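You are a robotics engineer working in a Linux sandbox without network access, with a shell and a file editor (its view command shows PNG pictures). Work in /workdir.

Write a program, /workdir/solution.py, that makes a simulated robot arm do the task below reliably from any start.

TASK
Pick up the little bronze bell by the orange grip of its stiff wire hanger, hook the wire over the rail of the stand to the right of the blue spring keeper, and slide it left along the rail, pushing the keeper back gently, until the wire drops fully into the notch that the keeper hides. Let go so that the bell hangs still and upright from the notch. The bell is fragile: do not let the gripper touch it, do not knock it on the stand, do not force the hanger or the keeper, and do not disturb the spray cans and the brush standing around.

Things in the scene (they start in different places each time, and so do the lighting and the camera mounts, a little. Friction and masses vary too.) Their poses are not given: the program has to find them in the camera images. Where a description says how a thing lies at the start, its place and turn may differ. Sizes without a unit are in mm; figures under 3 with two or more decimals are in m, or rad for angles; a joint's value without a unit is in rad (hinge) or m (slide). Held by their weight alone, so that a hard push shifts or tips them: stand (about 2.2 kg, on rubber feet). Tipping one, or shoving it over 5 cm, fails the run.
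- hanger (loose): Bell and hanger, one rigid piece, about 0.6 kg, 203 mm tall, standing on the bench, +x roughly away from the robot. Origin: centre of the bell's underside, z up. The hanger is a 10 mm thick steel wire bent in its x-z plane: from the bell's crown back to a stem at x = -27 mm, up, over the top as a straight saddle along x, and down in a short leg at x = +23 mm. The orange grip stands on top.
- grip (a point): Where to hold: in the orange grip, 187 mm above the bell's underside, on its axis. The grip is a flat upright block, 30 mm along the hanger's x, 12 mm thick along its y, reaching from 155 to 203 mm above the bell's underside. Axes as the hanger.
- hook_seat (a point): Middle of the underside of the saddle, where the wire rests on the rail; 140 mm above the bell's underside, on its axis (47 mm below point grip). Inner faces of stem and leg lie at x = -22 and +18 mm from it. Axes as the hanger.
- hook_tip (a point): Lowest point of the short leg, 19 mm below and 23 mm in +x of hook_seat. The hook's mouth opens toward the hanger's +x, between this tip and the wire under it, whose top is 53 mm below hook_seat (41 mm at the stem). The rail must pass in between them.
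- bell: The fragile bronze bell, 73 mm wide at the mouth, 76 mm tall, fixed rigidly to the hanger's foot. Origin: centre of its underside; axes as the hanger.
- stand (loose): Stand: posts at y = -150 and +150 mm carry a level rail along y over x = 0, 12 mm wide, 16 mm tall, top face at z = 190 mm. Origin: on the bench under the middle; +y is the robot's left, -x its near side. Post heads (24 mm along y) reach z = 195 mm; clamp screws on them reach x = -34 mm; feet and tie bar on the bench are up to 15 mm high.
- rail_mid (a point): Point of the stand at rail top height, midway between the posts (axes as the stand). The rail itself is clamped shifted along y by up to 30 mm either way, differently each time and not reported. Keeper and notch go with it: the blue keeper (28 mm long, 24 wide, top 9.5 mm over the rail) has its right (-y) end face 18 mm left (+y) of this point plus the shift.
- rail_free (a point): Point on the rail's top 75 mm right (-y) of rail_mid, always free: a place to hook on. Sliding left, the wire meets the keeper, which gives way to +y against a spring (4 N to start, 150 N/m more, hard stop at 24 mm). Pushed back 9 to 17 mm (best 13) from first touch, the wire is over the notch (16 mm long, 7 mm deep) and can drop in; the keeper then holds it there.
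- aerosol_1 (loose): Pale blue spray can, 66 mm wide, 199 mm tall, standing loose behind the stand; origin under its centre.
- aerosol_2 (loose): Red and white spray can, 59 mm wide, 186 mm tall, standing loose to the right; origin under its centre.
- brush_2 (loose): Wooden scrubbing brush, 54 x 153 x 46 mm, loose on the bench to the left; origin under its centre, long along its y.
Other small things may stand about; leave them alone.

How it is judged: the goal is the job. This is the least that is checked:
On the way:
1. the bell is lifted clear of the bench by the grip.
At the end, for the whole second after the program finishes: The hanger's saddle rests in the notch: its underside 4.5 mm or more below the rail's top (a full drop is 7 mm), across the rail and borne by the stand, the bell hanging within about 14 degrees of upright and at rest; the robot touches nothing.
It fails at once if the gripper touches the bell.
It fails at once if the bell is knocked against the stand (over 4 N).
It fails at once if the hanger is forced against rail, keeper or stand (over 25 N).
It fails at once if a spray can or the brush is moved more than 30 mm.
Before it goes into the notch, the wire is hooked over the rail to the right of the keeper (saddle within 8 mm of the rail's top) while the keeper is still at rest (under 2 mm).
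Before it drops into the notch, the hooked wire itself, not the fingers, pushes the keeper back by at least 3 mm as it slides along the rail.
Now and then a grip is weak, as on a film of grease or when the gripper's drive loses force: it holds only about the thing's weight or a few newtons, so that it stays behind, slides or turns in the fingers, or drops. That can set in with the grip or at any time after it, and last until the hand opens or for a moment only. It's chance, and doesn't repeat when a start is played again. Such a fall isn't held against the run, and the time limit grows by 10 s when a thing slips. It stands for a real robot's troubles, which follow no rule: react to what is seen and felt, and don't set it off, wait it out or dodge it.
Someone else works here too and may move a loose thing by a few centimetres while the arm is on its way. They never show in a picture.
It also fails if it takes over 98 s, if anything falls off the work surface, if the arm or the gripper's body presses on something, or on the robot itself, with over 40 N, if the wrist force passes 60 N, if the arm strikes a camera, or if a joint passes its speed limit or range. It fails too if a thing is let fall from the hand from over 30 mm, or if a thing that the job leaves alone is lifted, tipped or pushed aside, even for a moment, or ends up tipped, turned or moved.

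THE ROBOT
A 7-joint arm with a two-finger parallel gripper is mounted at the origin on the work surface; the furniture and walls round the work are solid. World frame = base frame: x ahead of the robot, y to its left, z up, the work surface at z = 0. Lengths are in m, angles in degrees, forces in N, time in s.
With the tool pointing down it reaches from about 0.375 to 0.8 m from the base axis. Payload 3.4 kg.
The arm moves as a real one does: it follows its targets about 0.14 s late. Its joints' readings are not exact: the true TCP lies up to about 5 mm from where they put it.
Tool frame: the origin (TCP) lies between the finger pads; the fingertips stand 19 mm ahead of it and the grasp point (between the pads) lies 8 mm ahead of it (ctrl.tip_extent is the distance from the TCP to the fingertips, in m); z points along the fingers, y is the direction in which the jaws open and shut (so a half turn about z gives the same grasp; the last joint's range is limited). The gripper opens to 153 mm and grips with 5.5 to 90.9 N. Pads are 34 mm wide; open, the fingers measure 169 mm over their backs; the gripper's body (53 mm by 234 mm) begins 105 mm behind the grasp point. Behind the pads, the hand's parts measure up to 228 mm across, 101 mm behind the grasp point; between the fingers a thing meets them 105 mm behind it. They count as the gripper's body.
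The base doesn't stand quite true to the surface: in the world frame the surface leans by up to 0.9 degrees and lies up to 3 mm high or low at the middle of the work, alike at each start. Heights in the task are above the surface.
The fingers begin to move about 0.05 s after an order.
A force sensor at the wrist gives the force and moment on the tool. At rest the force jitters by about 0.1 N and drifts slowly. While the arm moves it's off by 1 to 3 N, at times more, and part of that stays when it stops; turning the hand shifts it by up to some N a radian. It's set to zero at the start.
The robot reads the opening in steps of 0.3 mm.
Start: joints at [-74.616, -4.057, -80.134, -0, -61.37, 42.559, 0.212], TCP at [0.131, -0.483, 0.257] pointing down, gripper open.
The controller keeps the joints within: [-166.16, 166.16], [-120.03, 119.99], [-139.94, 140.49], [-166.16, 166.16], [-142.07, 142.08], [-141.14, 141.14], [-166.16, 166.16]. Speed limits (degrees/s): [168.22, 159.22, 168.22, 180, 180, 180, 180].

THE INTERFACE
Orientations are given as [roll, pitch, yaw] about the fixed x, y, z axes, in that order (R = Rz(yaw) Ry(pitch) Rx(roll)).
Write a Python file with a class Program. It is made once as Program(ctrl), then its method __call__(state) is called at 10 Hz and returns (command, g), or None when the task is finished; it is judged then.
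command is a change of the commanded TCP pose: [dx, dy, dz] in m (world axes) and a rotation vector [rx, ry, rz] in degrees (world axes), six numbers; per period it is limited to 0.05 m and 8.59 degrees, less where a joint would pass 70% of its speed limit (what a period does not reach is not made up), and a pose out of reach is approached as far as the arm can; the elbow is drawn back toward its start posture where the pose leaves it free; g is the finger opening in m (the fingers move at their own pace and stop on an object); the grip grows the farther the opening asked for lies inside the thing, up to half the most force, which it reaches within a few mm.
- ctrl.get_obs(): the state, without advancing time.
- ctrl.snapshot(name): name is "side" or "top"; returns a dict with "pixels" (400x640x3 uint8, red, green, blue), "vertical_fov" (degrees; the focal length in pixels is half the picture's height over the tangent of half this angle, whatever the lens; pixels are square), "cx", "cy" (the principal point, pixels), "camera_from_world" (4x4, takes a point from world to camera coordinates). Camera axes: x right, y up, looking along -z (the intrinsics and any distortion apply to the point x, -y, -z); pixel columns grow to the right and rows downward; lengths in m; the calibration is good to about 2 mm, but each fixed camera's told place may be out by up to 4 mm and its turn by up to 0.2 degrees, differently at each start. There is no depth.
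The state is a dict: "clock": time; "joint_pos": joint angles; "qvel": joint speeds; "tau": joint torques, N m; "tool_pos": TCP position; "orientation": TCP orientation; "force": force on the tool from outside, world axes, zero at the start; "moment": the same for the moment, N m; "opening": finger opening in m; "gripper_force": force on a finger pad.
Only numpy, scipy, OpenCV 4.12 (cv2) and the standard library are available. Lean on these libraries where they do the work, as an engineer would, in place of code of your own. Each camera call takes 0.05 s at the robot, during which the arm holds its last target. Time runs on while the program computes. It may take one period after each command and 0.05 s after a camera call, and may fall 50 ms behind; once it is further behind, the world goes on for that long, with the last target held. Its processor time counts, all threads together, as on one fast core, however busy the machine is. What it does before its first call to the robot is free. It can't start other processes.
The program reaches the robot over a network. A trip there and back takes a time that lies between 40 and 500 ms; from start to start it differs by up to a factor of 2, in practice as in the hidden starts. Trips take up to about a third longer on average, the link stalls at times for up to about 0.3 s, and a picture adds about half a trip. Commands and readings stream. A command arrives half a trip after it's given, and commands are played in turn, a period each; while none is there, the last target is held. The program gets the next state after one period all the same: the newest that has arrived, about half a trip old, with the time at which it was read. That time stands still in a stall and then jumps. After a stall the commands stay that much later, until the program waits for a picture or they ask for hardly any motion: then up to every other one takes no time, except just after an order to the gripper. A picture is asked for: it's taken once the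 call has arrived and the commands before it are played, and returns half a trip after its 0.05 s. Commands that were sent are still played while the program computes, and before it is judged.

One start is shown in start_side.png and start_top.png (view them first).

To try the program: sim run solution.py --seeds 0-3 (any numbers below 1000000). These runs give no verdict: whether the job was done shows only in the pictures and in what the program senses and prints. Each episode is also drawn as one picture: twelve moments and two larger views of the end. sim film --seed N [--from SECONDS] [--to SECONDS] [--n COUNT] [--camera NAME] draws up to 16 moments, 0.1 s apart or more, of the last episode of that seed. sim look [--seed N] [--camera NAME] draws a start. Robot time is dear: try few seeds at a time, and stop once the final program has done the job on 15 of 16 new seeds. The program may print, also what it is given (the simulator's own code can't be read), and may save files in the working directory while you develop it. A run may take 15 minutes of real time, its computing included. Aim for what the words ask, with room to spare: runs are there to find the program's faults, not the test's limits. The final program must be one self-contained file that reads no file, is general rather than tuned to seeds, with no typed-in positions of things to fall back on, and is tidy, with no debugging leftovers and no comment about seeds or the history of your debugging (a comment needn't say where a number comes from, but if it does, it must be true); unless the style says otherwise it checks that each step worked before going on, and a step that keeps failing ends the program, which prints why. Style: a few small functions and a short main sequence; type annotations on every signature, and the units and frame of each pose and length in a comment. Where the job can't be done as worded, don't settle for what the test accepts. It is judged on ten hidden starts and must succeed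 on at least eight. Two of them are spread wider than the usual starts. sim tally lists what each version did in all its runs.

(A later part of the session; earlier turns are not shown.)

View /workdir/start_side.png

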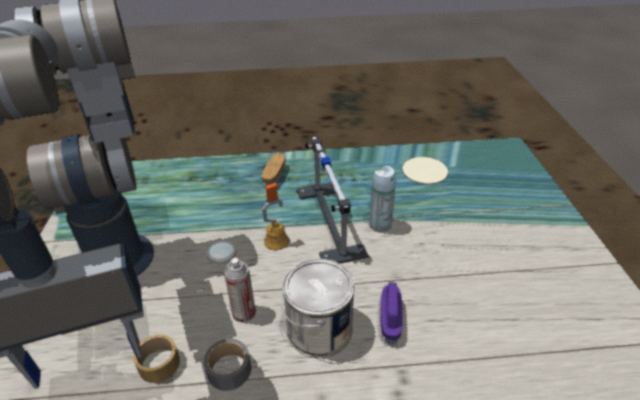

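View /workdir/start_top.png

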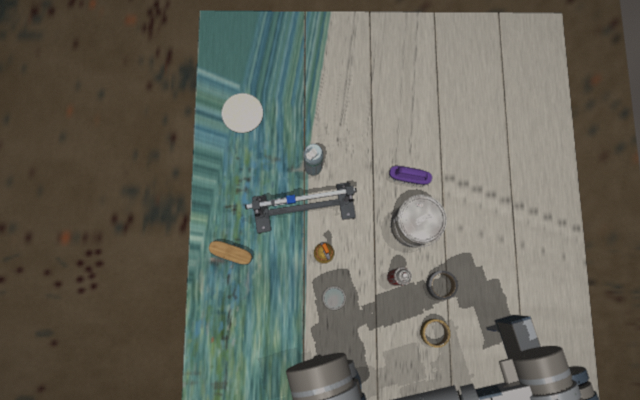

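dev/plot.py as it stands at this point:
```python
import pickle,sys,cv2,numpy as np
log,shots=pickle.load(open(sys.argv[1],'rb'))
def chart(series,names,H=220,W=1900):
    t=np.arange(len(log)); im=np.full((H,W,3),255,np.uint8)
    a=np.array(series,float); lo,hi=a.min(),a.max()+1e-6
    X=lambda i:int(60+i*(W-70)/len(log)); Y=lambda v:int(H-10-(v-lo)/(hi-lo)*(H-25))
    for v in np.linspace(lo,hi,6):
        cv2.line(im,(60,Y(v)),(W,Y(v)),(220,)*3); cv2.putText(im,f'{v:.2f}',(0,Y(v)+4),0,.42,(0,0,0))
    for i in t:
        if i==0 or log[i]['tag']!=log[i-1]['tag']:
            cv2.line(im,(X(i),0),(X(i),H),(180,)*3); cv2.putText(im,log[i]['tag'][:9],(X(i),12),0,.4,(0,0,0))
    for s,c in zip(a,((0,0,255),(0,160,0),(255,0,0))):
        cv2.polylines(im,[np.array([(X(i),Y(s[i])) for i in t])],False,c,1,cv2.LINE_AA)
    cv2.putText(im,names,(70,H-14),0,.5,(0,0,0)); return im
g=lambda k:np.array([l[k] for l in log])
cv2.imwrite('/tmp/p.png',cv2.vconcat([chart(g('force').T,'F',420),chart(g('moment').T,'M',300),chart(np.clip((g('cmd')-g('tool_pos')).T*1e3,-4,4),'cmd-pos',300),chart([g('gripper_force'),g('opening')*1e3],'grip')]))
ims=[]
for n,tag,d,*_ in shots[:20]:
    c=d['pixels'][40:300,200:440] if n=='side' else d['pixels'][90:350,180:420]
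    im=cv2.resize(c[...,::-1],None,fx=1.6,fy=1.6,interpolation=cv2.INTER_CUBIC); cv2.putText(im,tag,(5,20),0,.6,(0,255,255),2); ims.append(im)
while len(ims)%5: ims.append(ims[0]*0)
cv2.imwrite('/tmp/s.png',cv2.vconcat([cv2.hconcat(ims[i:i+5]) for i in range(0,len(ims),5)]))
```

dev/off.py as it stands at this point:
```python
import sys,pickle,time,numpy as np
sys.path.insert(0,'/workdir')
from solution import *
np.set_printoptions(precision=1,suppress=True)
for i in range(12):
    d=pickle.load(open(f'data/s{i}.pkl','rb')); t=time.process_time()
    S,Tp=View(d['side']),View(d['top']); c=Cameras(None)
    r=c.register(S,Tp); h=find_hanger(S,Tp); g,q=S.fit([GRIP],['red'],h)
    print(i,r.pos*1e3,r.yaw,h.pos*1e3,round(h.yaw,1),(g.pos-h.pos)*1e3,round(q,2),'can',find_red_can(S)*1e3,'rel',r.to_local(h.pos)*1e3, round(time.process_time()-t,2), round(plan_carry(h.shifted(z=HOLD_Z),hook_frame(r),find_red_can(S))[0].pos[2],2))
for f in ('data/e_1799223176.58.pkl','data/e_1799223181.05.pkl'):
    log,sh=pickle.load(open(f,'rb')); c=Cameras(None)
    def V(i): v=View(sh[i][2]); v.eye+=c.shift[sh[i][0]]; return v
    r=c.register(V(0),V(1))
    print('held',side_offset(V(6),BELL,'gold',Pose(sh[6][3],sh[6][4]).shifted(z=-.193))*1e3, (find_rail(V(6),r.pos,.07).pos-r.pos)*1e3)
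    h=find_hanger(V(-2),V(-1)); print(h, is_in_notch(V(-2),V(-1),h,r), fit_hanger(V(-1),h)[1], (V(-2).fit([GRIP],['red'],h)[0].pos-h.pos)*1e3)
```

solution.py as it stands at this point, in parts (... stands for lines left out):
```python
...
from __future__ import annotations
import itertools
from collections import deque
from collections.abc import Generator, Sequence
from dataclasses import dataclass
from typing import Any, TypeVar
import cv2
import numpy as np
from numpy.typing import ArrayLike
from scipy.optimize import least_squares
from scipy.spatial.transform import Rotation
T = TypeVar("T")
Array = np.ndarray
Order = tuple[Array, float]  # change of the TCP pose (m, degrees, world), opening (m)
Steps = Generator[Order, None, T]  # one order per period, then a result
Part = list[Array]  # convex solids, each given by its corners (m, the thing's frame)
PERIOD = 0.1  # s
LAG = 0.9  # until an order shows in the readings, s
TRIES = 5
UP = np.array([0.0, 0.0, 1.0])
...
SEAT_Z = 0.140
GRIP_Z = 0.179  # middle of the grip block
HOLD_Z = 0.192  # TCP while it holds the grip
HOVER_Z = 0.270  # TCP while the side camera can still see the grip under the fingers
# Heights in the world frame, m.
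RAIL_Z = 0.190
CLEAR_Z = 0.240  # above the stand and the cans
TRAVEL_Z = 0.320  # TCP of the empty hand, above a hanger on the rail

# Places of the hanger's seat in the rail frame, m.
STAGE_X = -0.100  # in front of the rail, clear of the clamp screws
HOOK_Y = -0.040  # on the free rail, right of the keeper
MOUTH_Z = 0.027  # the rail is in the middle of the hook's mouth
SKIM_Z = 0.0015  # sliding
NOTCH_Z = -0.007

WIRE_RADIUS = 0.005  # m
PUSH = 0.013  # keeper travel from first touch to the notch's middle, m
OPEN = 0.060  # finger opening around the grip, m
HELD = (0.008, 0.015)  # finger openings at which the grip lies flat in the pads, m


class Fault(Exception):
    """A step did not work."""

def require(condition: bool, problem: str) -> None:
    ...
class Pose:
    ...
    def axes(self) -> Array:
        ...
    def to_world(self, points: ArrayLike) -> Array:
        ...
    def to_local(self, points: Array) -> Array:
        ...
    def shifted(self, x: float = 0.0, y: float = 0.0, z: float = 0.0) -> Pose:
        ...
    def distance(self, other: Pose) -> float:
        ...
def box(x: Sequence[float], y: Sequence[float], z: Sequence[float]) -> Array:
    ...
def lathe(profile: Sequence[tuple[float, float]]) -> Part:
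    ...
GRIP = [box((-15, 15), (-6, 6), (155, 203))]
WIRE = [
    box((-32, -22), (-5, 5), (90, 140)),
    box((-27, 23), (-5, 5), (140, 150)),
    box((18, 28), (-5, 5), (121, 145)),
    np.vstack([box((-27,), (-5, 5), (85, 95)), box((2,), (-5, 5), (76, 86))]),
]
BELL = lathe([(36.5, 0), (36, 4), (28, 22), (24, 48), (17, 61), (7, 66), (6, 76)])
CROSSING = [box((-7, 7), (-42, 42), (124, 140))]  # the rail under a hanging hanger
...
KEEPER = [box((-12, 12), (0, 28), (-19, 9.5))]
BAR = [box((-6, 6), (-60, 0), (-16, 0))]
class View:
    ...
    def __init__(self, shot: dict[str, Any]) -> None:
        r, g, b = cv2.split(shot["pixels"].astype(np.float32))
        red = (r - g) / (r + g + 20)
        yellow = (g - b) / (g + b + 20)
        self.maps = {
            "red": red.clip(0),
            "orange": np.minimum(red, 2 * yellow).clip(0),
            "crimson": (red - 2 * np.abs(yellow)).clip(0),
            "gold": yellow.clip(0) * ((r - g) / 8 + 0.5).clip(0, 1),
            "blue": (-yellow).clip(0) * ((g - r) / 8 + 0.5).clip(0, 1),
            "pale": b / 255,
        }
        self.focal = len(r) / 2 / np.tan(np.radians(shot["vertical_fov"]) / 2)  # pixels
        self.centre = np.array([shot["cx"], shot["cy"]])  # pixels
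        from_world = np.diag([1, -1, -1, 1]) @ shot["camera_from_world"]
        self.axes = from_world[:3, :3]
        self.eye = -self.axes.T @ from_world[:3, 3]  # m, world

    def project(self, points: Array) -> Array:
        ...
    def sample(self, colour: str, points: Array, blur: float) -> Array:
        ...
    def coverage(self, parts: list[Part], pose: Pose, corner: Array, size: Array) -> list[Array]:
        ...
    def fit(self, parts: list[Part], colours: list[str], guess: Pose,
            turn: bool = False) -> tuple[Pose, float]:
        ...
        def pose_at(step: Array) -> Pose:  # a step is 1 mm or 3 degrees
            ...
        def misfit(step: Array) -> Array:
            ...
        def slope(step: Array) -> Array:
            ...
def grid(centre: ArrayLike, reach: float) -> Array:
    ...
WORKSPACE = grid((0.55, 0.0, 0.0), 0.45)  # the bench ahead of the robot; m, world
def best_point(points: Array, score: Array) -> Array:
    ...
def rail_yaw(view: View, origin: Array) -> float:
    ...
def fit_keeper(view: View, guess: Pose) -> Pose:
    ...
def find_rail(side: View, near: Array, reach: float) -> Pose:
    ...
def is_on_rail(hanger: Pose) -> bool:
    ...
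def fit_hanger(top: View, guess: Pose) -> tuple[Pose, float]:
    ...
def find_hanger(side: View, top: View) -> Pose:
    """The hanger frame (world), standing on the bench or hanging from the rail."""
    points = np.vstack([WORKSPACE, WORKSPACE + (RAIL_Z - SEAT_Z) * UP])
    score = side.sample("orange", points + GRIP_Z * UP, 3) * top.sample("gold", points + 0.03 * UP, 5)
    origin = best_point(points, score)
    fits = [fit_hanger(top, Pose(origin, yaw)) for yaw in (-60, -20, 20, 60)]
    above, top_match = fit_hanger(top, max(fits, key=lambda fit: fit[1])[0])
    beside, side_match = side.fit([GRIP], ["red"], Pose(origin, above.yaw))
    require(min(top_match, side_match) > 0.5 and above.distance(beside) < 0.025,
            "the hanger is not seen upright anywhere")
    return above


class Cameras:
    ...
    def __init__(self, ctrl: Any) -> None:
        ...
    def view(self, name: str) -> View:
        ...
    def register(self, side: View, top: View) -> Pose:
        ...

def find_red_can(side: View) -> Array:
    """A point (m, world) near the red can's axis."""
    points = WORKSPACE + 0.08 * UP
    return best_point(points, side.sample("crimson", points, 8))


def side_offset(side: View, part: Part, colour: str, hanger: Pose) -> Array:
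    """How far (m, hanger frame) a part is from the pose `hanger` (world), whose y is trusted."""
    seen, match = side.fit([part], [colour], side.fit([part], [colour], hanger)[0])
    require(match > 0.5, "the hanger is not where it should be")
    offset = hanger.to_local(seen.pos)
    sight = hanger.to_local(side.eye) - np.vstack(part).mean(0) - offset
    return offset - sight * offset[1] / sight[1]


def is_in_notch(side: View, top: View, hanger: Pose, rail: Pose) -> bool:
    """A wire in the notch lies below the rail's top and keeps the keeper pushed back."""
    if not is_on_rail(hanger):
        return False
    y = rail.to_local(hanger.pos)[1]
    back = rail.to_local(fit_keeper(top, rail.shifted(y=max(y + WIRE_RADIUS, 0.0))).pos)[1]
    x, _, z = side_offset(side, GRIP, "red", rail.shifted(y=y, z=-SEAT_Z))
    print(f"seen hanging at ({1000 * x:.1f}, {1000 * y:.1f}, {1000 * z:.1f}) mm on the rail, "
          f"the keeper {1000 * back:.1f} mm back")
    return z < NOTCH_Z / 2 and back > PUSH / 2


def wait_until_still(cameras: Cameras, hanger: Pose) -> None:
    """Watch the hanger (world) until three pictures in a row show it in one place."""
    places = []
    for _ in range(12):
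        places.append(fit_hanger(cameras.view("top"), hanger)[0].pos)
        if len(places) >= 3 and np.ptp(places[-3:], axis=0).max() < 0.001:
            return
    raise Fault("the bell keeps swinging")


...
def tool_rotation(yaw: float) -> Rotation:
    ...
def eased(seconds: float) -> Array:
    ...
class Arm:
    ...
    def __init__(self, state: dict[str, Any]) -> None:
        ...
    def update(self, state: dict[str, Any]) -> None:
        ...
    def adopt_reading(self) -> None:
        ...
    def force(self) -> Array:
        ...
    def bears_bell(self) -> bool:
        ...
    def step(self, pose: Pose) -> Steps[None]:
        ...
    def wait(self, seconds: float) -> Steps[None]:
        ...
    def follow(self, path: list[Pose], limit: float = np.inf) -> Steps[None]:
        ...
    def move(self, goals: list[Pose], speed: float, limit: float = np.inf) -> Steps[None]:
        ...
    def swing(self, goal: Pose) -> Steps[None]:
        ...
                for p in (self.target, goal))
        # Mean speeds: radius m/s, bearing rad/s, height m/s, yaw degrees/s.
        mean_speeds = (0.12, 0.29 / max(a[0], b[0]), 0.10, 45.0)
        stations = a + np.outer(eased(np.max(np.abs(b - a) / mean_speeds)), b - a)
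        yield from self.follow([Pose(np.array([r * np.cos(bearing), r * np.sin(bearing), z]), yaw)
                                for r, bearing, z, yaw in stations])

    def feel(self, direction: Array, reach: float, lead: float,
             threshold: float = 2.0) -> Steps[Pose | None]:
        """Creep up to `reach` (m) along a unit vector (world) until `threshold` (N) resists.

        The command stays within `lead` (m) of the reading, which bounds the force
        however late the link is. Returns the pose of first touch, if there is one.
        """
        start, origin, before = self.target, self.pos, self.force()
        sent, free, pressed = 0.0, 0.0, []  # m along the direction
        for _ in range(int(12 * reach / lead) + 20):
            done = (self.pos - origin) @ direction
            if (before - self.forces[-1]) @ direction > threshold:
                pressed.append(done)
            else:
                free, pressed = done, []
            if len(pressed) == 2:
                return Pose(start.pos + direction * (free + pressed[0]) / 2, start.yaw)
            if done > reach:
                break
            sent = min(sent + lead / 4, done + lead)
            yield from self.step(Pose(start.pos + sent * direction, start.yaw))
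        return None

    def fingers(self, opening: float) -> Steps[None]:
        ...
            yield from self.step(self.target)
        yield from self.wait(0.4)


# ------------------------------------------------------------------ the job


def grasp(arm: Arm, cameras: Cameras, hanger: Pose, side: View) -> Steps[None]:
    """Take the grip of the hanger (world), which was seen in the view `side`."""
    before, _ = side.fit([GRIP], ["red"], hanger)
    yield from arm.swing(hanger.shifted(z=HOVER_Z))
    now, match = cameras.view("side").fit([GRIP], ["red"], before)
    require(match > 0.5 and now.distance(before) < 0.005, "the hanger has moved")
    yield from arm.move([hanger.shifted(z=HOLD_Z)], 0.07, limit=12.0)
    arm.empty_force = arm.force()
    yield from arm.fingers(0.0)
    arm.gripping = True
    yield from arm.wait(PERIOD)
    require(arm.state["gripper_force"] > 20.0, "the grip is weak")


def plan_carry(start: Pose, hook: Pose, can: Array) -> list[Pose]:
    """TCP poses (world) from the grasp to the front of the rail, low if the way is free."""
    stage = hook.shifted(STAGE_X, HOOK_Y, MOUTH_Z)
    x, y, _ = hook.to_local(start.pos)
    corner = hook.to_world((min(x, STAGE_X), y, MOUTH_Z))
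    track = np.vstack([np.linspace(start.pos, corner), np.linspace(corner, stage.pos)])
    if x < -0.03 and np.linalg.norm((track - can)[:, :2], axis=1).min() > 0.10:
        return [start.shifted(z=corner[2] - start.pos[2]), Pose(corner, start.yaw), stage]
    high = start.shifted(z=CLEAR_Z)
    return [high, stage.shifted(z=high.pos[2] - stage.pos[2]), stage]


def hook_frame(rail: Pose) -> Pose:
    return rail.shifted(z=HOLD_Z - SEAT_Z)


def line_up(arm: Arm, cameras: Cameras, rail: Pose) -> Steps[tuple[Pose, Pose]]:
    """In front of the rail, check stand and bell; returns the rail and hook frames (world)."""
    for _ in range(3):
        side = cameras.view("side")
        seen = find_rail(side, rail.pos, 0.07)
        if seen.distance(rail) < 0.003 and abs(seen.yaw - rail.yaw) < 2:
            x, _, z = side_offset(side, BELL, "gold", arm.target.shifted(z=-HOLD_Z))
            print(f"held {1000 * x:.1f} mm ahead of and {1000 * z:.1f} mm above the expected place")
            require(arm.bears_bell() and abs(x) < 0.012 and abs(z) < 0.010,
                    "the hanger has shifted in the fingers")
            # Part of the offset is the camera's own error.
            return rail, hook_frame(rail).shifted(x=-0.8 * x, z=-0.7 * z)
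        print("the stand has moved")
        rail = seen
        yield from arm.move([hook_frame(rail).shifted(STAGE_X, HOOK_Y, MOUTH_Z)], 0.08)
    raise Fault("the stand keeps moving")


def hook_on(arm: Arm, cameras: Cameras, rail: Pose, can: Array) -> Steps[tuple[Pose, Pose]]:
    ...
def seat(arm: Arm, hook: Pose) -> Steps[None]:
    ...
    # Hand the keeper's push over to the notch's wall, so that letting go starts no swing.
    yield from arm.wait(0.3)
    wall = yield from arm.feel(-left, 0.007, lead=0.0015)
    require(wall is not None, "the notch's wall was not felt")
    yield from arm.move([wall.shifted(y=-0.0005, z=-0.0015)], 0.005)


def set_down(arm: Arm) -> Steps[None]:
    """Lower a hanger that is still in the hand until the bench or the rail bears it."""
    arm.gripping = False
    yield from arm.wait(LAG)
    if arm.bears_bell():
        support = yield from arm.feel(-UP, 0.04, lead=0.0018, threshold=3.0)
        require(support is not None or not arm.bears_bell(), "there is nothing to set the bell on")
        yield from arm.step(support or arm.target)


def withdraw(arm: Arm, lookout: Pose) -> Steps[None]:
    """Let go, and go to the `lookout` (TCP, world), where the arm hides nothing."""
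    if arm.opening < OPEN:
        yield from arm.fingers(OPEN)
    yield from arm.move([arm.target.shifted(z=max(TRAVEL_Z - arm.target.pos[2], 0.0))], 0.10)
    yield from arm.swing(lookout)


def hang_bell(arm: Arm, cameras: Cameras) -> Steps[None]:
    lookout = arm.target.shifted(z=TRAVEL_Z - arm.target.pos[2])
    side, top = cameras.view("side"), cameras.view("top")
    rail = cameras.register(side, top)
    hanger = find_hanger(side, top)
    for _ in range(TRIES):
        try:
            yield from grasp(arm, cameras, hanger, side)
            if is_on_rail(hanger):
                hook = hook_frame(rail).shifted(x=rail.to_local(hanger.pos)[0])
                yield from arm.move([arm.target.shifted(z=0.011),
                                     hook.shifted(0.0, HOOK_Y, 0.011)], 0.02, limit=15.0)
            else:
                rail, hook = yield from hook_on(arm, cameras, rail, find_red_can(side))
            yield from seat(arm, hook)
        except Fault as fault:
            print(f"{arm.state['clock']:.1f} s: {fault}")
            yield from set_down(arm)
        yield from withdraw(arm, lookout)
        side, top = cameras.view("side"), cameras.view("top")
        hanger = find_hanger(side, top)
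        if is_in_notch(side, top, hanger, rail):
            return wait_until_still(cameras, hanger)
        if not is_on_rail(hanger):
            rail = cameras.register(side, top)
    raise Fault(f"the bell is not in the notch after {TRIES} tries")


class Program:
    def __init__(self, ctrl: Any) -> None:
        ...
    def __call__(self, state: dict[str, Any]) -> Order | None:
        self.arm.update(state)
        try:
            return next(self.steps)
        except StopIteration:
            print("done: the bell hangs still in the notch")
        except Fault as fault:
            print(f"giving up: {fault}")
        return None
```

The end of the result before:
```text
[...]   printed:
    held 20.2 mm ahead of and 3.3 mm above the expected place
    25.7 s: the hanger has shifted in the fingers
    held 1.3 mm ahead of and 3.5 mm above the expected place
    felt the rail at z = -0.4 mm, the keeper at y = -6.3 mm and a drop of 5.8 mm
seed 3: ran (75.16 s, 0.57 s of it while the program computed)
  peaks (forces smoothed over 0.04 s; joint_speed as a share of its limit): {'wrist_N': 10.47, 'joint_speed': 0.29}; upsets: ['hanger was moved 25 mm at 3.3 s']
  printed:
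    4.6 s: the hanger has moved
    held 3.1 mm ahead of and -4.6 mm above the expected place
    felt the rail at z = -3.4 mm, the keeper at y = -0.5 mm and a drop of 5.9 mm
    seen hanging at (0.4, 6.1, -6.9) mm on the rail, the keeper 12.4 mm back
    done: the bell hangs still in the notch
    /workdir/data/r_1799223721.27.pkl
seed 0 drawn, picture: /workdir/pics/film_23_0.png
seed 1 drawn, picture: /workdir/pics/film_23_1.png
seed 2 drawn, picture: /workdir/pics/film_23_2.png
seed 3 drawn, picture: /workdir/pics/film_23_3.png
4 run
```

```bash
cd /workdir; cat > dev/tl.py <<'E'
import pickle,sys,numpy as np,itertools
log,sh=pickle.load(open(sys.argv[1],'rb'))
print(' '.join(f"{k}@{g[0]['clock']:.1f}" for k,g in ((k,list(g)) for k,g in itertools.groupby(log,key=lambda l:l['tag']))), [s[1] for s in sh])
E
python3 dev/tl.py data/r_1799223713.22.pkl;python3 dev/tl.py data/r_1799223721.27.pkl; python3 dev/plot.py data/r_1799223713.22.pkl; python3 - <<'E'
import pickle,numpy as np
for f,t in (('data/e_1799223120.86.pkl',3.9),('data/r_1799223721.27.pkl',3.3),('data/r_1799223602.01.pkl',3.3)):
    log,_=pickle.load(open(f,'rb')); c=[l['clock'] for l in log]; p=np.array([l['tool_pos'] for l in log])
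    print([np.interp(t,c,p[:,i]).round(3)-h for i,h in enumerate((.473,.015,.187))])
E
sim film --seed 2 --from 4.5 --to 36 --n 16
```

View /tmp/p.png

```text
gras.swin@0.0 gras.move@5.0 gras.fing@7.8 gras.wait@9.5 hook.move@9.7 seat.move@17.9 seat.feel@19.8 seat.move@25.0 seat.wait@26.3 seat.feel@26.6 seat.move@32.4 seat.feel@34.3 seat.move@40.6 seat.wait@41.9 seat.feel@42.2 seat.move@45.6 with.fing@46.9 with.move@48.6 with.swin@50.5 @55.2 ['0.0', '0.0', '5.0', '14.1', '55.2', '55.2', '55.2', '55.2', '55.2']
gras.swin@0.0 set_.wait@4.6 with.move@6.1 with.swin@7.7 gras.swin@11.1 gras.move@15.9 gras.fing@18.7 gras.wait@20.3 hook.move@20.4 seat.move@28.2 seat.feel@30.0 seat.move@36.7 seat.wait@38.0 seat.feel@38.2 seat.move@43.9 seat.feel@45.8 seat.move@56.5 seat.wait@57.8 seat.feel@58.1 seat.move@61.1 with.fing@62.5 with.move@64.2 with.swin@66.1 @70.7 ['0.0', '0.0', '4.6', '11.1', '11.1', '15.9', '24.5', '70.7', '70.7', '70.7', '70.7', '70.7']
[np.float64(-0.04799999999999999), np.float64(-0.136), np.float64(0.10199999999999998)]
[np.float64(-0.01899999999999996), np.float64(-0.173), np.float64(0.08000000000000002)]
[np.float64(-0.01599999999999996), np.float64(-0.16499999999999998), np.float64(0.08000000000000002)]
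picture: /workdir/pics/part_0_2.png
```

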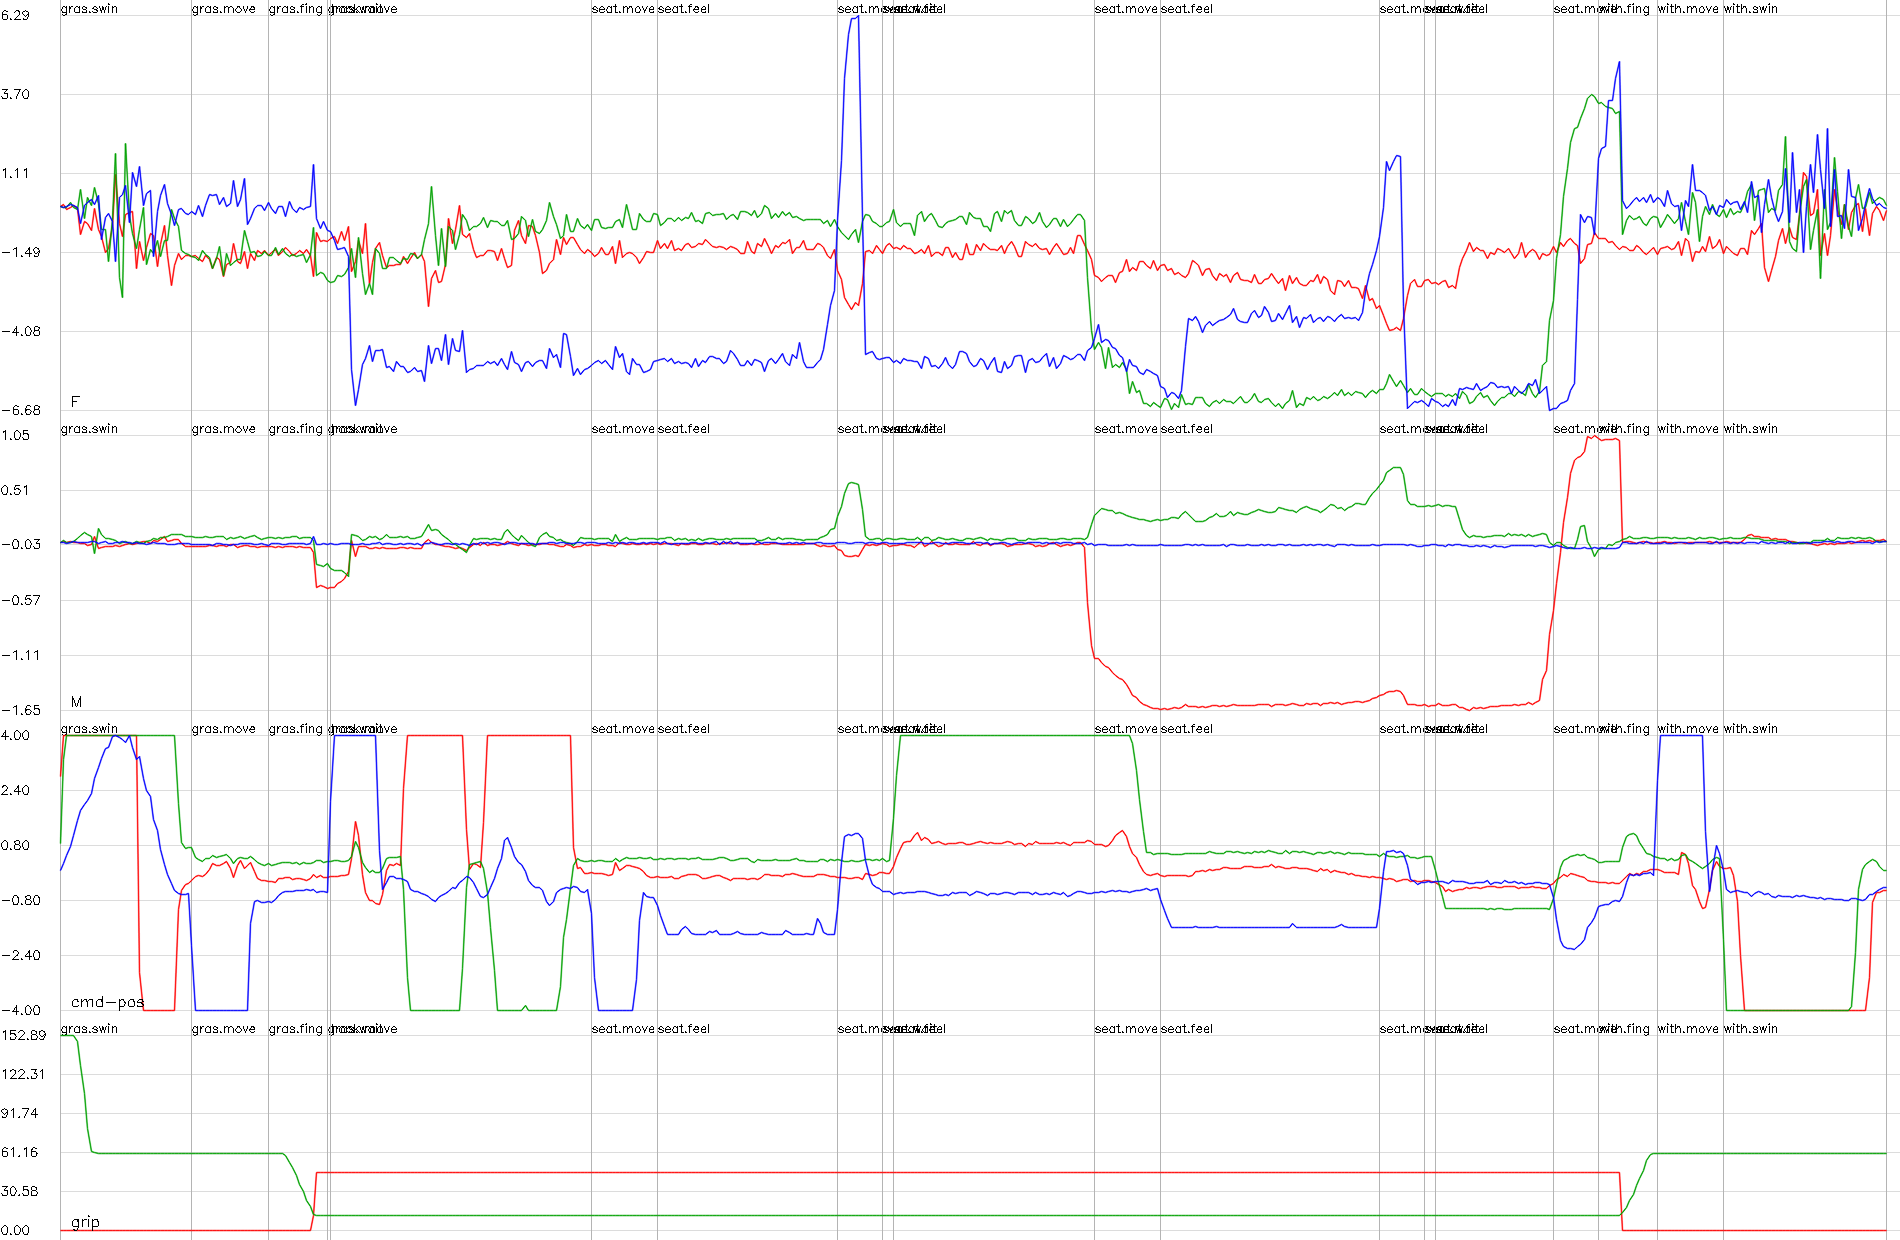

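View /workdir/pics/part_0_2.png

```bash
cd /workdir; python3 dev/plot.py data/r_1799223721.27.pkl
```

View /tmp/p.png

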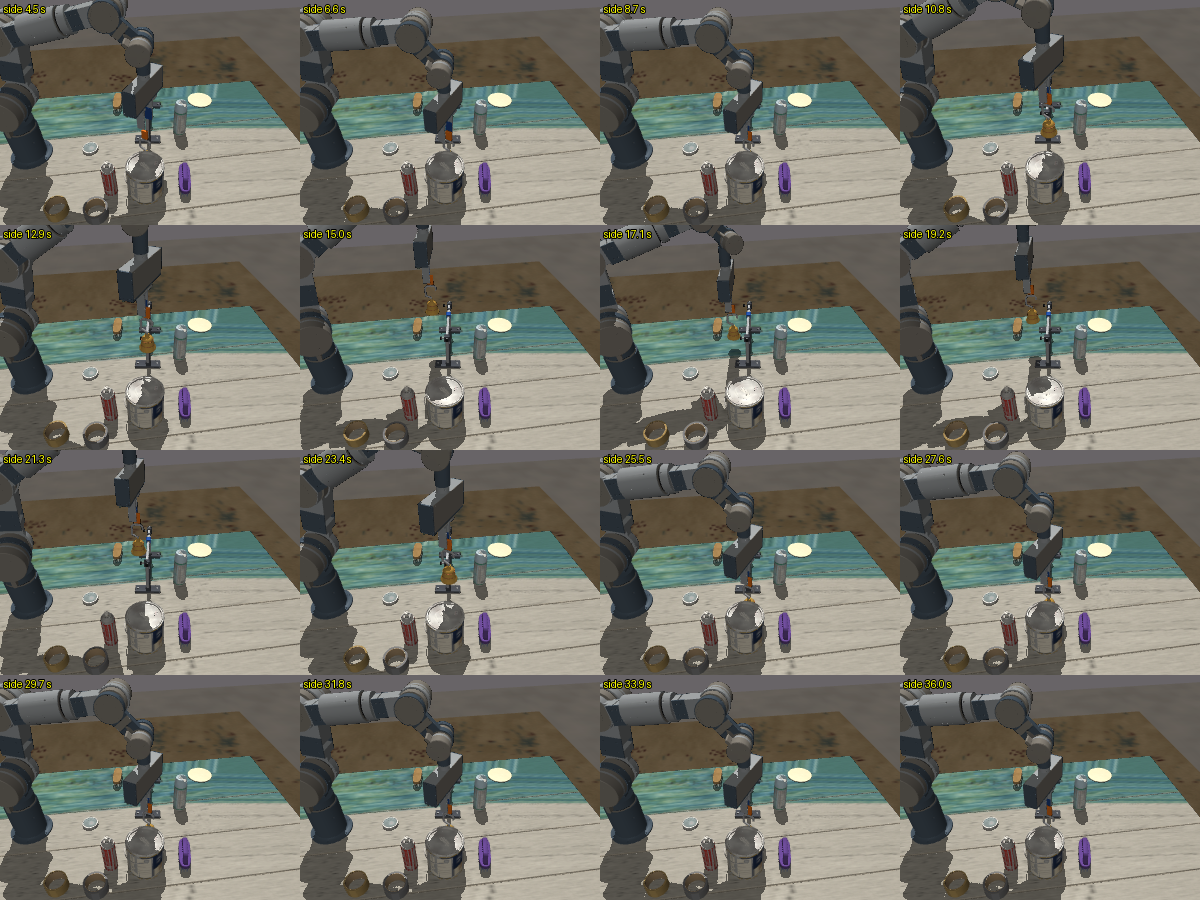

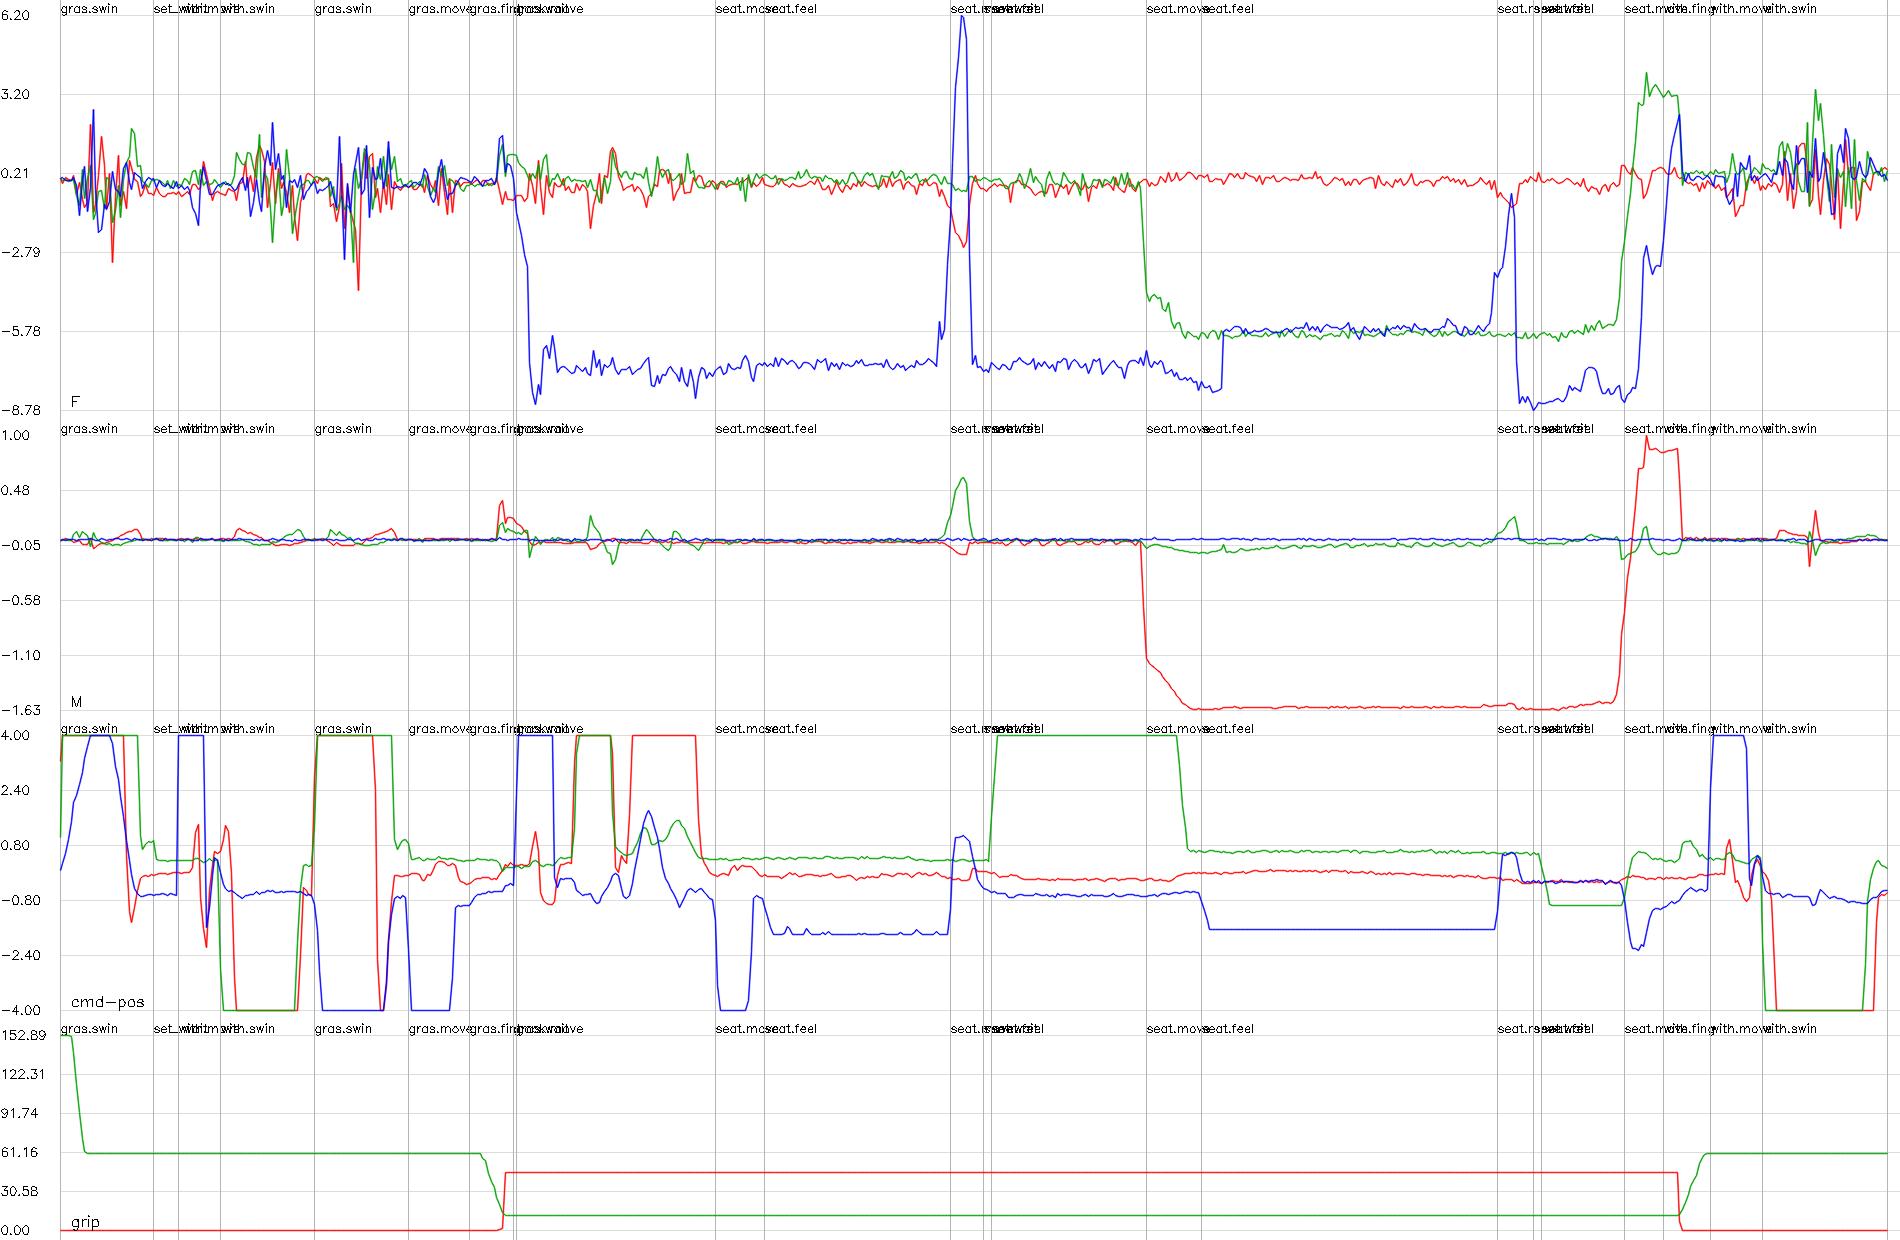

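```bash
cd /workdir; python3 - <<'E'
import sys,pickle,numpy as np
from solution import *
log,sh=pickle.load(open('data/r_1799223721.27.pkl','rb'))
for i in (0,3): print(find_hanger(View(sh[i][2]),View(sh[i+1][2])))
s=open('solution.py').read()
def rep(a,b):
    global s
    assert s.count(a)==1,a
    s=s.replace(a,b)
rep('TRIES = 5\n','LAST_LOOK = 85.0  # after this there is no time to withdraw and look, s\nTRIES = 4\n')
rep('HOOK_Y = -0.040','HOOK_Y = -0.036')
rep('SKIM_Z = 0.0015','SKIM_Z = 0.002')
rep('OPEN = 0.060  # finger opening around the grip, m','OPEN = 0.060  # finger opening that frees the grip, m')
rep('''def side_offset(''','''def follow_hanger(hanger: Pose, part: Part, colour: str, then: View, now: View) -> Pose:
    """The hanger frame (world), shifted as far as a part has moved between two side views."""
    middle = np.vstack(part).mean(0)[2] * UP
    points = grid(hanger.pos, 0.06)
    (old, old_match), (new, new_match) = (
        view.fit([part], [colour],
                 Pose(best_point(points, view.sample(colour, points + middle, 4)), hanger.yaw))
        for view in (then, now))
    if old_match < 0.6:  # the part is hidden
        return hanger
    require(new_match > 0.5, "the hanger has gone from its place")
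    if new.distance(old) < 0.005:
        return hanger
    print(f"the hanger has moved {1000 * new.distance(old):.0f} mm")
    return Pose(hanger.pos + new.pos - old.pos, hanger.yaw)


def side_offset(''')
a=s.index('def grasp('); b=s.index('def plan_carry')
s=s[:a]+'''def approach_opening(hanger: Pose, rail: Pose) -> float:
    """A wide finger opening (m) that stays clear of the stand; poses in the world frame."""
    room = abs(rail.to_local(hanger.pos)[0]) - 0.070  # less clamp screws, pad and margin
    across = abs(np.sin(np.radians(hanger.yaw - rail.yaw))) + 1e-3
    return float(np.clip(2 * room / across, OPEN, 0.100))


def grasp(arm: Arm, cameras: Cameras, hanger: Pose, side: View) -> Steps[None]:
    """Take the grip of the hanger (world), following it if it has moved since the view `side`."""
    yield from arm.swing(hanger.shifted(z=HOVER_Z))
    above = cameras.view("side")
    hanger = follow_hanger(hanger, GRIP, "orange", side, above)
    yield from arm.move([hanger.shifted(z=HOVER_Z), hanger.shifted(z=HOLD_Z)], 0.07, limit=12.0)
    if not is_on_rail(hanger):
        latest = follow_hanger(hanger, BELL, "gold", above, cameras.view("side"))
        if latest is not hanger:
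            yield from arm.move([latest.shifted(z=HOLD_Z)], 0.03, limit=8.0)
    arm.empty_force = arm.force()
    yield from arm.fingers(0.0)
    arm.gripping = True
    yield from arm.wait(PERIOD)
    require(arm.state["gripper_force"] > 20.0, "the grip is weak")


'''+s[b:]
a=s.index('def line_up('); b=s.index('def set_down')
s=s[:a]+'''def line_up(arm: Arm, cameras: Cameras, rail: Pose) -> Steps[tuple[Pose, Array]]:
    """Follow the stand if it has moved, and see how the hanger sits in the hand.

    Returns the rail frame (world) and the bell's offset (m, hanger frame).
    """
    for _ in range(3):
        side = cameras.view("side")
        seen = find_rail(side, rail.pos, 0.07)
        if seen.distance(rail) < 0.003 and abs(seen.yaw - rail.yaw) < 2:
            return rail, side_offset(side, BELL, "gold", arm.target.shifted(z=-HOLD_Z))
        print(f"the stand has moved {1000 * seen.distance(rail):.0f} mm")
        rail = seen
        yield from arm.move([hook_frame(rail).shifted(STAGE_X, HOOK_Y, MOUTH_Z)], 0.08)
    raise Fault("the stand keeps moving")


def hook_on(arm: Arm, cameras: Cameras, rail: Pose, can: Array) -> Steps[tuple[Pose, Pose]]:
    """Carry the bell from the bench until its hook is round the rail.

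    Returns the rail and hook frames (world). After a fault the bell is carried back.
    """
    start, passed = arm.target, []
    route = plan_carry(start, hook_frame(rail), can)
    z = -0.020  # how far the hanger may have slid in the fingers, until it is seen; m
    try:
        yield from arm.move(route[:1], 0.10)
        require(arm.bears_bell(), "the bell did not come up")
        yield from arm.move(route[1:], 0.13)
        passed = route
        rail, (x, _, z) = yield from line_up(arm, cameras, rail)
        print(f"the bell is held {1000 * x:.1f} mm ahead and {1000 * z:.1f} mm high")
        require(arm.bears_bell() and abs(x) < 0.012 and abs(z) < 0.011,
                "the hanger has shifted in the fingers")
        # The first few mm of the offset are mostly the cameras' own error.
        hook = hook_frame(rail).shifted(x=-0.8 * x, z=0.7 * np.clip(z, -0.004, 0.004) - z)
        yield from arm.move([hook.shifted(-0.05, HOOK_Y, MOUTH_Z),
                             hook.shifted(0.0, HOOK_Y, MOUTH_Z)], 0.06, limit=7.0)
        return rail, hook
    except Fault:
        arm.gripping = False
        if arm.state["opening"] > HELD[0]:
            yield from arm.move(passed[::-1] + [start.shifted(z=0.008 - min(z, 0.0))], 0.12)
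        raise


def seat(arm: Arm, hook: Pose) -> Steps[None]:
    """Lower the hook to the rail, slide it against the keeper and sink it into the notch."""
    left = hook.axes()[1]
    yield from arm.move([hook.shifted(0.0, HOOK_Y, 0.006)], 0.03, limit=7.0)
    top = yield from arm.feel(-UP, 0.016, lead=0.0011)
    require(top is not None, "the rail's top was not felt")
    yield from arm.move([top.shifted(z=SKIM_Z)], 0.01)
    yield from arm.wait(0.3)
    require(arm.bears_bell(), "the hanger slid down in the fingers")

    free = arm.force()
    keeper = yield from arm.feel(left, -HOOK_Y - WIRE_RADIUS + 0.012, lead=0.006, threshold=2.3)
    require(keeper is not None, "the keeper was not felt")
    yield from arm.move([keeper.shifted(y=PUSH)], 0.008, limit=10.0)
    require((free - arm.force()) @ left > 3.0, "the keeper does not push back")

    floor = yield from arm.feel(-UP, SKIM_Z - NOTCH_Z + 0.003, lead=0.0016, threshold=3.8, base=free)
    require(floor is not None, "the notch's floor was not felt")
    yield from arm.move([floor.shifted(z=0.001)], 0.01)
    depth = top.pos[2] - floor.pos[2]
    print(f"felt the rail at z = {1000 * hook.to_local(top.pos)[2]:.1f} mm, the keeper at "
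          f"y = {1000 * hook.to_local(keeper.pos)[1]:.1f} mm and a drop of {1000 * depth:.1f} mm")
    require(depth > 0.0045, "the wire did not drop into the notch")

    # Hand the keeper's push over to the notch's wall, so that letting go starts no swing.
    wall = yield from arm.feel(-left, 0.007, lead=0.002)
    require(wall is not None, "the notch's wall was not felt")
    yield from arm.move([wall.shifted(y=-0.0002, z=-0.0012)], 0.005)


'''+s[b:]
rep('''    def feel(self, direction: Array, reach: float, lead: float,
             threshold: float = 2.0) -> Steps[Pose | None]:''','''    def feel(self, direction: Array, reach: float, lead: float, threshold: float = 2.0,
             base: Array | None = None) -> Steps[Pose | None]:''')
rep('''        The command stays within `lead` (m) of the reading, which bounds the force
        however late the link is. Returns the pose of first touch, if there is one.
        """
        start, origin, before = self.target, self.pos, self.force()
''','''        The force counts from `base` (N, world), or else from its present value. The
        command stays within `lead` (m) of the reading, which bounds the force however
        late the link is. Returns the pose of first touch, if there is one.
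        """
        start, origin = self.target, self.pos
        before = self.force() if base is None else base
''')
a=s.index('def withdraw('); b=s.index('class Program')
s=s[:a]+'''def let_go(arm: Arm) -> Steps[None]:
    """Open the fingers and rise clear of the grip."""
    if arm.opening < OPEN:
        yield from arm.fingers(OPEN)
    yield from arm.move([arm.target.shifted(z=max(TRAVEL_Z - arm.target.pos[2], 0.0))], 0.10)


def try_once(arm: Arm, cameras: Cameras, hanger: Pose, rail: Pose, side: View) -> Steps[Pose]:
    """One try from the hanger's pose in the view `side`; returns the rail frame (both world)."""
    try:
        arm.opening = approach_opening(hanger, rail)
        yield from grasp(arm, cameras, hanger, side)
        if is_on_rail(hanger):
            hook = hook_frame(rail).shifted(x=rail.to_local(hanger.pos)[0])
            above = [arm.target.shifted(z=0.011), hook.shifted(0.0, HOOK_Y, 0.011)]
            yield from arm.move(above, 0.02, limit=15.0)
        else:
            rail, hook = yield from hook_on(arm, cameras, rail, find_red_can(side))
        yield from seat(arm, hook)
    except Fault as fault:
        print(f"at {arm.state['clock']:.1f} s: {fault}")
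        yield from set_down(arm)
    yield from let_go(arm)
    return rail


def hang_bell(arm: Arm, cameras: Cameras) -> Steps[None]:
    lookout = arm.target.shifted(z=TRAVEL_Z - arm.target.pos[2])  # the arm hides nothing here
    side, top = cameras.view("side"), cameras.view("top")
    hanger = find_hanger(side, top)
    rail = cameras.register(side, top)
    for _ in range(TRIES):
        rail = yield from try_once(arm, cameras, find_hanger(side, top), rail, side)
        require(arm.state["clock"] < LAST_LOOK, "no time is left to check the result")
        yield from arm.swing(lookout)
        side, top = cameras.view("side"), cameras.view("top")
        hanger = find_hanger(side, top)
        if is_in_notch(side, top, hanger, rail):
            return wait_until_still(cameras, hanger)
        if not is_on_rail(hanger):
            rail = cameras.register(side, top)
    raise Fault(f"the bell is not in the notch after {TRIES} tries")


'''+s[b:]
rep('''    hanger = find_hanger(side, top)
    rail = cameras.register(side, top)
    for''','''    rail = cameras.register(side, top)
    for''')
rep('''    places = []
    for _ in range(12):''','''    places = [hanger.pos]
    for _ in range(6):''')
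rep('giving up: ','stopping: ')
open('solution.py','w').write(s)
E
cat > dev/off3.py <<'E'
import sys,pickle,numpy as np
sys.path.insert(0,'/workdir')
from solution import *
np.set_printoptions(precision=1,suppress=True)
for i in range(12):
    d=pickle.load(open(f'data/s{i}.pkl','rb'))
    S,Tp=View(d['side']),View(d['top']); c=Cameras(None)
    r=c.register(S,Tp); h=find_hanger(S,Tp); o=[]
    for part,col in ((GRIP,'orange'),(BELL,'gold')):
        pts=grid(h.pos+[.02,.02,0],.06); g,q=S.fit([part],[col],Pose(best_point(pts,S.sample(col,pts+np.vstack(part).mean(0)[2]*UP,4)),h.yaw))
        o+=[(g.pos-h.pos)[:2]*1e3,round(q,2)]
    print(i,*o,approach_opening(h,r))
E
python3 dev/off3.py
```

```text
Pose(pos=array([0.47247239, 0.01520415, 0.        ]), yaw=np.float64(24.838749849019965))
Pose(pos=array([0.45978361, 0.03673778, 0.        ]), yaw=np.float64(24.746113031007603))
0 [2.2 0.8] 0.82 [ 0.8 -1.9] 0.95 0.1
1 [ 0. -2.] 0.92 [ 0.  -2.3] 0.96 0.1
2 [1.1 0.6] 0.96 [40.6 86. ] 0.15 0.06
3 [ 0.5 -0. ] 0.88 [-0.  -1.1] 0.93 0.1
4 [-0.   1.2] 0.76 [-1.1 -4. ] 0.89 0.1
5 [-0.6 -2.2] 0.87 [-0.7  7.1] 0.67 0.06
6 [0.1 0.2] 0.89 [ 1.  -0.7] 0.95 0.1
7 [-0.1  0.9] 0.76 [ 0.4 -1.3] 0.95 0.1
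8 [ 1.  -1.7] 0.93 [ 0.3 -2.4] 0.89 0.06
9 [-2.3  1.2] 0.72 [ 0.9 -3.2] 0.92 0.1
10 [-0.8 -1.7] 0.96 [-0.9 -2.9] 0.95 0.1
11 [-0.4 -1.7] 0.94 [ 0.7 -1.6] 0.9 0.1
```

```bash
cd /workdir; python3 - <<'E'
s=open('solution.py').read()
def rep(a,b):
    global s
    assert s.count(a)==1,a
    s=s.replace(a,b)
rep('np.minimum(red, 2 * yellow).clip(0)','(np.minimum(red, 2 * yellow) - 0.08).clip(0)')
rep('side.fit([GRIP], ["red"], Pose(origin','side.fit([GRIP], ["orange"], Pose(origin')
rep('side_offset(side, GRIP, "red"','side_offset(side, GRIP, "orange"')
open('solution.py','w').write(s)
E
python3 dev/off3.py; python3 dev/off.py | tail -6; cat solution.py dev/logwrap.py > dev/logged.py; sim run dev/logged.py --seeds 2-5
```

```text
0 [2.1 0.8] 0.92 [ 0.8 -1.9] 0.95 0.1
1 [-0.2 -1.3] 0.89 [ 0.  -2.3] 0.96 0.1
2 [1.2 0.6] 0.91 [40.6 86. ] 0.15 0.06
3 [0.4 0.5] 0.81 [-0.  -1.1] 0.93 0.1
4 [-0.2  0.1] 0.82 [-1.1 -4. ] 0.89 0.1
5 [-0.8 -2.6] 0.82 [-0.7  7.1] 0.67 0.06
6 [-0.  -0.4] 0.82 [ 1.  -0.7] 0.95 0.1
7 [-0.1  1. ] 0.78 [ 0.4 -1.3] 0.95 0.1
8 [ 1.1 -1.7] 0.86 [ 0.3 -2.4] 0.89 0.06
9 [-1.6  1. ] 0.86 [ 0.9 -3.2] 0.92 0.1
10 [-1. -1.] 0.88 [-0.9 -3. ] 0.95 0.1
11 [-0.2 -1.5] 0.87 [ 0.7 -1.6] 0.9 0.1
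held [ 3.1  0.  -0.8] [-0.2 -0.6  0. ]
seen hanging at (1.5, 5.1, -7.6) mm on the rail, the keeper 11.3 mm back
Pose(pos=array([0.6, 0.1, 0. ]), yaw=np.float64(-4.505486625315974)) True 0.6991685300837891 [ -0.1 -11.3   0. ]
held [ 1.3  0.  -0.8] [0.1 0.1 0. ]
seen hanging at (1.1, 5.8, -7.3) mm on the rail, the keeper 11.4 mm back
Pose(pos=array([0.6, 0.1, 0. ]), yaw=np.float64(-6.171686220088415)) True 0.6942969497460044 [  1.1 -11.5   0. ]
seed 2: ran (89.9 s, 0.78 s of it while the program computed)
  peaks (forces smoothed over 0.04 s; joint_speed as a share of its limit): {'wrist_N': 12.47, 'joint_speed': 0.25}; upsets: ['hanger was moved 19 mm at 5.8 s']
  printed:
    the bell is held 20.2 mm ahead and 3.3 mm high
    at 24.6 s: the hanger has shifted in the fingers
    the bell is held 1.0 mm ahead and 3.7 mm high
    felt the rail at z = -1.8 mm, the keeper at y = -6.6 mm and a drop of 5.7 mm
    seen hanging at (-0.6, 6.0, -7.3) mm on the rail, the keeper 13.7 mm back
    done: the bell hangs still in the notch
    /workdir/data/r_1799223992.29.pkl
seed 3: ran (54.12 s, 0.39 s of it while the program computed)
  peaks (forces smoothed over 0.04 s; joint_speed as a share of its limit): {'wrist_N': 10.31, 'joint_speed': 0.28}; upsets: ['hanger was moved 25 mm at 3.3 s']
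  printed:
    the hanger has moved 24 mm
    the bell is held 3.6 mm ahead and -4.6 mm high
    felt the rail at z = -2.1 mm, the keeper at y = -0.3 mm and a drop of 5.9 mm
    seen hanging at (0.8, 6.0, -7.1) mm on the rail, the keeper 12.3 mm back
    done: the bell hangs still in the notch
    /workdir/data/r_1799223965.70.pkl
seed 4: ran (54.27 s, 0.37 s of it while the program computed)
  peaks (forces smoothed over 0.04 s; joint_speed as a share of its limit): {'wrist_N': 10.43, 'joint_speed': 0.29}
  printed:
    the bell is held -0.6 mm ahead and -4.8 mm high
    felt the rail at z = 0.1 mm, the keeper at y = -4.0 mm and a drop of 5.8 mm
    seen hanging at (0.6, 5.8, -6.7) mm on the rail, the keeper 11.8 mm back
    done: the bell hangs still in the notch
    /workdir/data/r_1799223967.14.pkl
seed 5: ran (52.42 s, 0.37 s of it while the program computed)
  peaks (forces smoothed over 0.04 s; joint_speed as a share of its limit): {'wrist_N': 9.3, 'joint_speed': 0.27}
  printed:
    the bell is held -0.7 mm ahead and -2.2 mm high
    felt the rail at z = -2.5 mm, the keeper at y = -4.4 mm and a drop of 5.7 mm
    seen hanging at (0.4, 5.9, -7.0) mm on the rail, the keeper 13.4 mm back
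    done: the bell hangs still in the notch
    /workdir/data/r_1799223962.12.pkl
seed 2 drawn, picture: /workdir/pics/film_27_2.png
seed 3 drawn, picture: /workdir/pics/film_27_3.png
seed 4 drawn, picture: /workdir/pics/film_27_4.png
seed 5 drawn, picture: /workdir/pics/film_27_5.png
4 run
```

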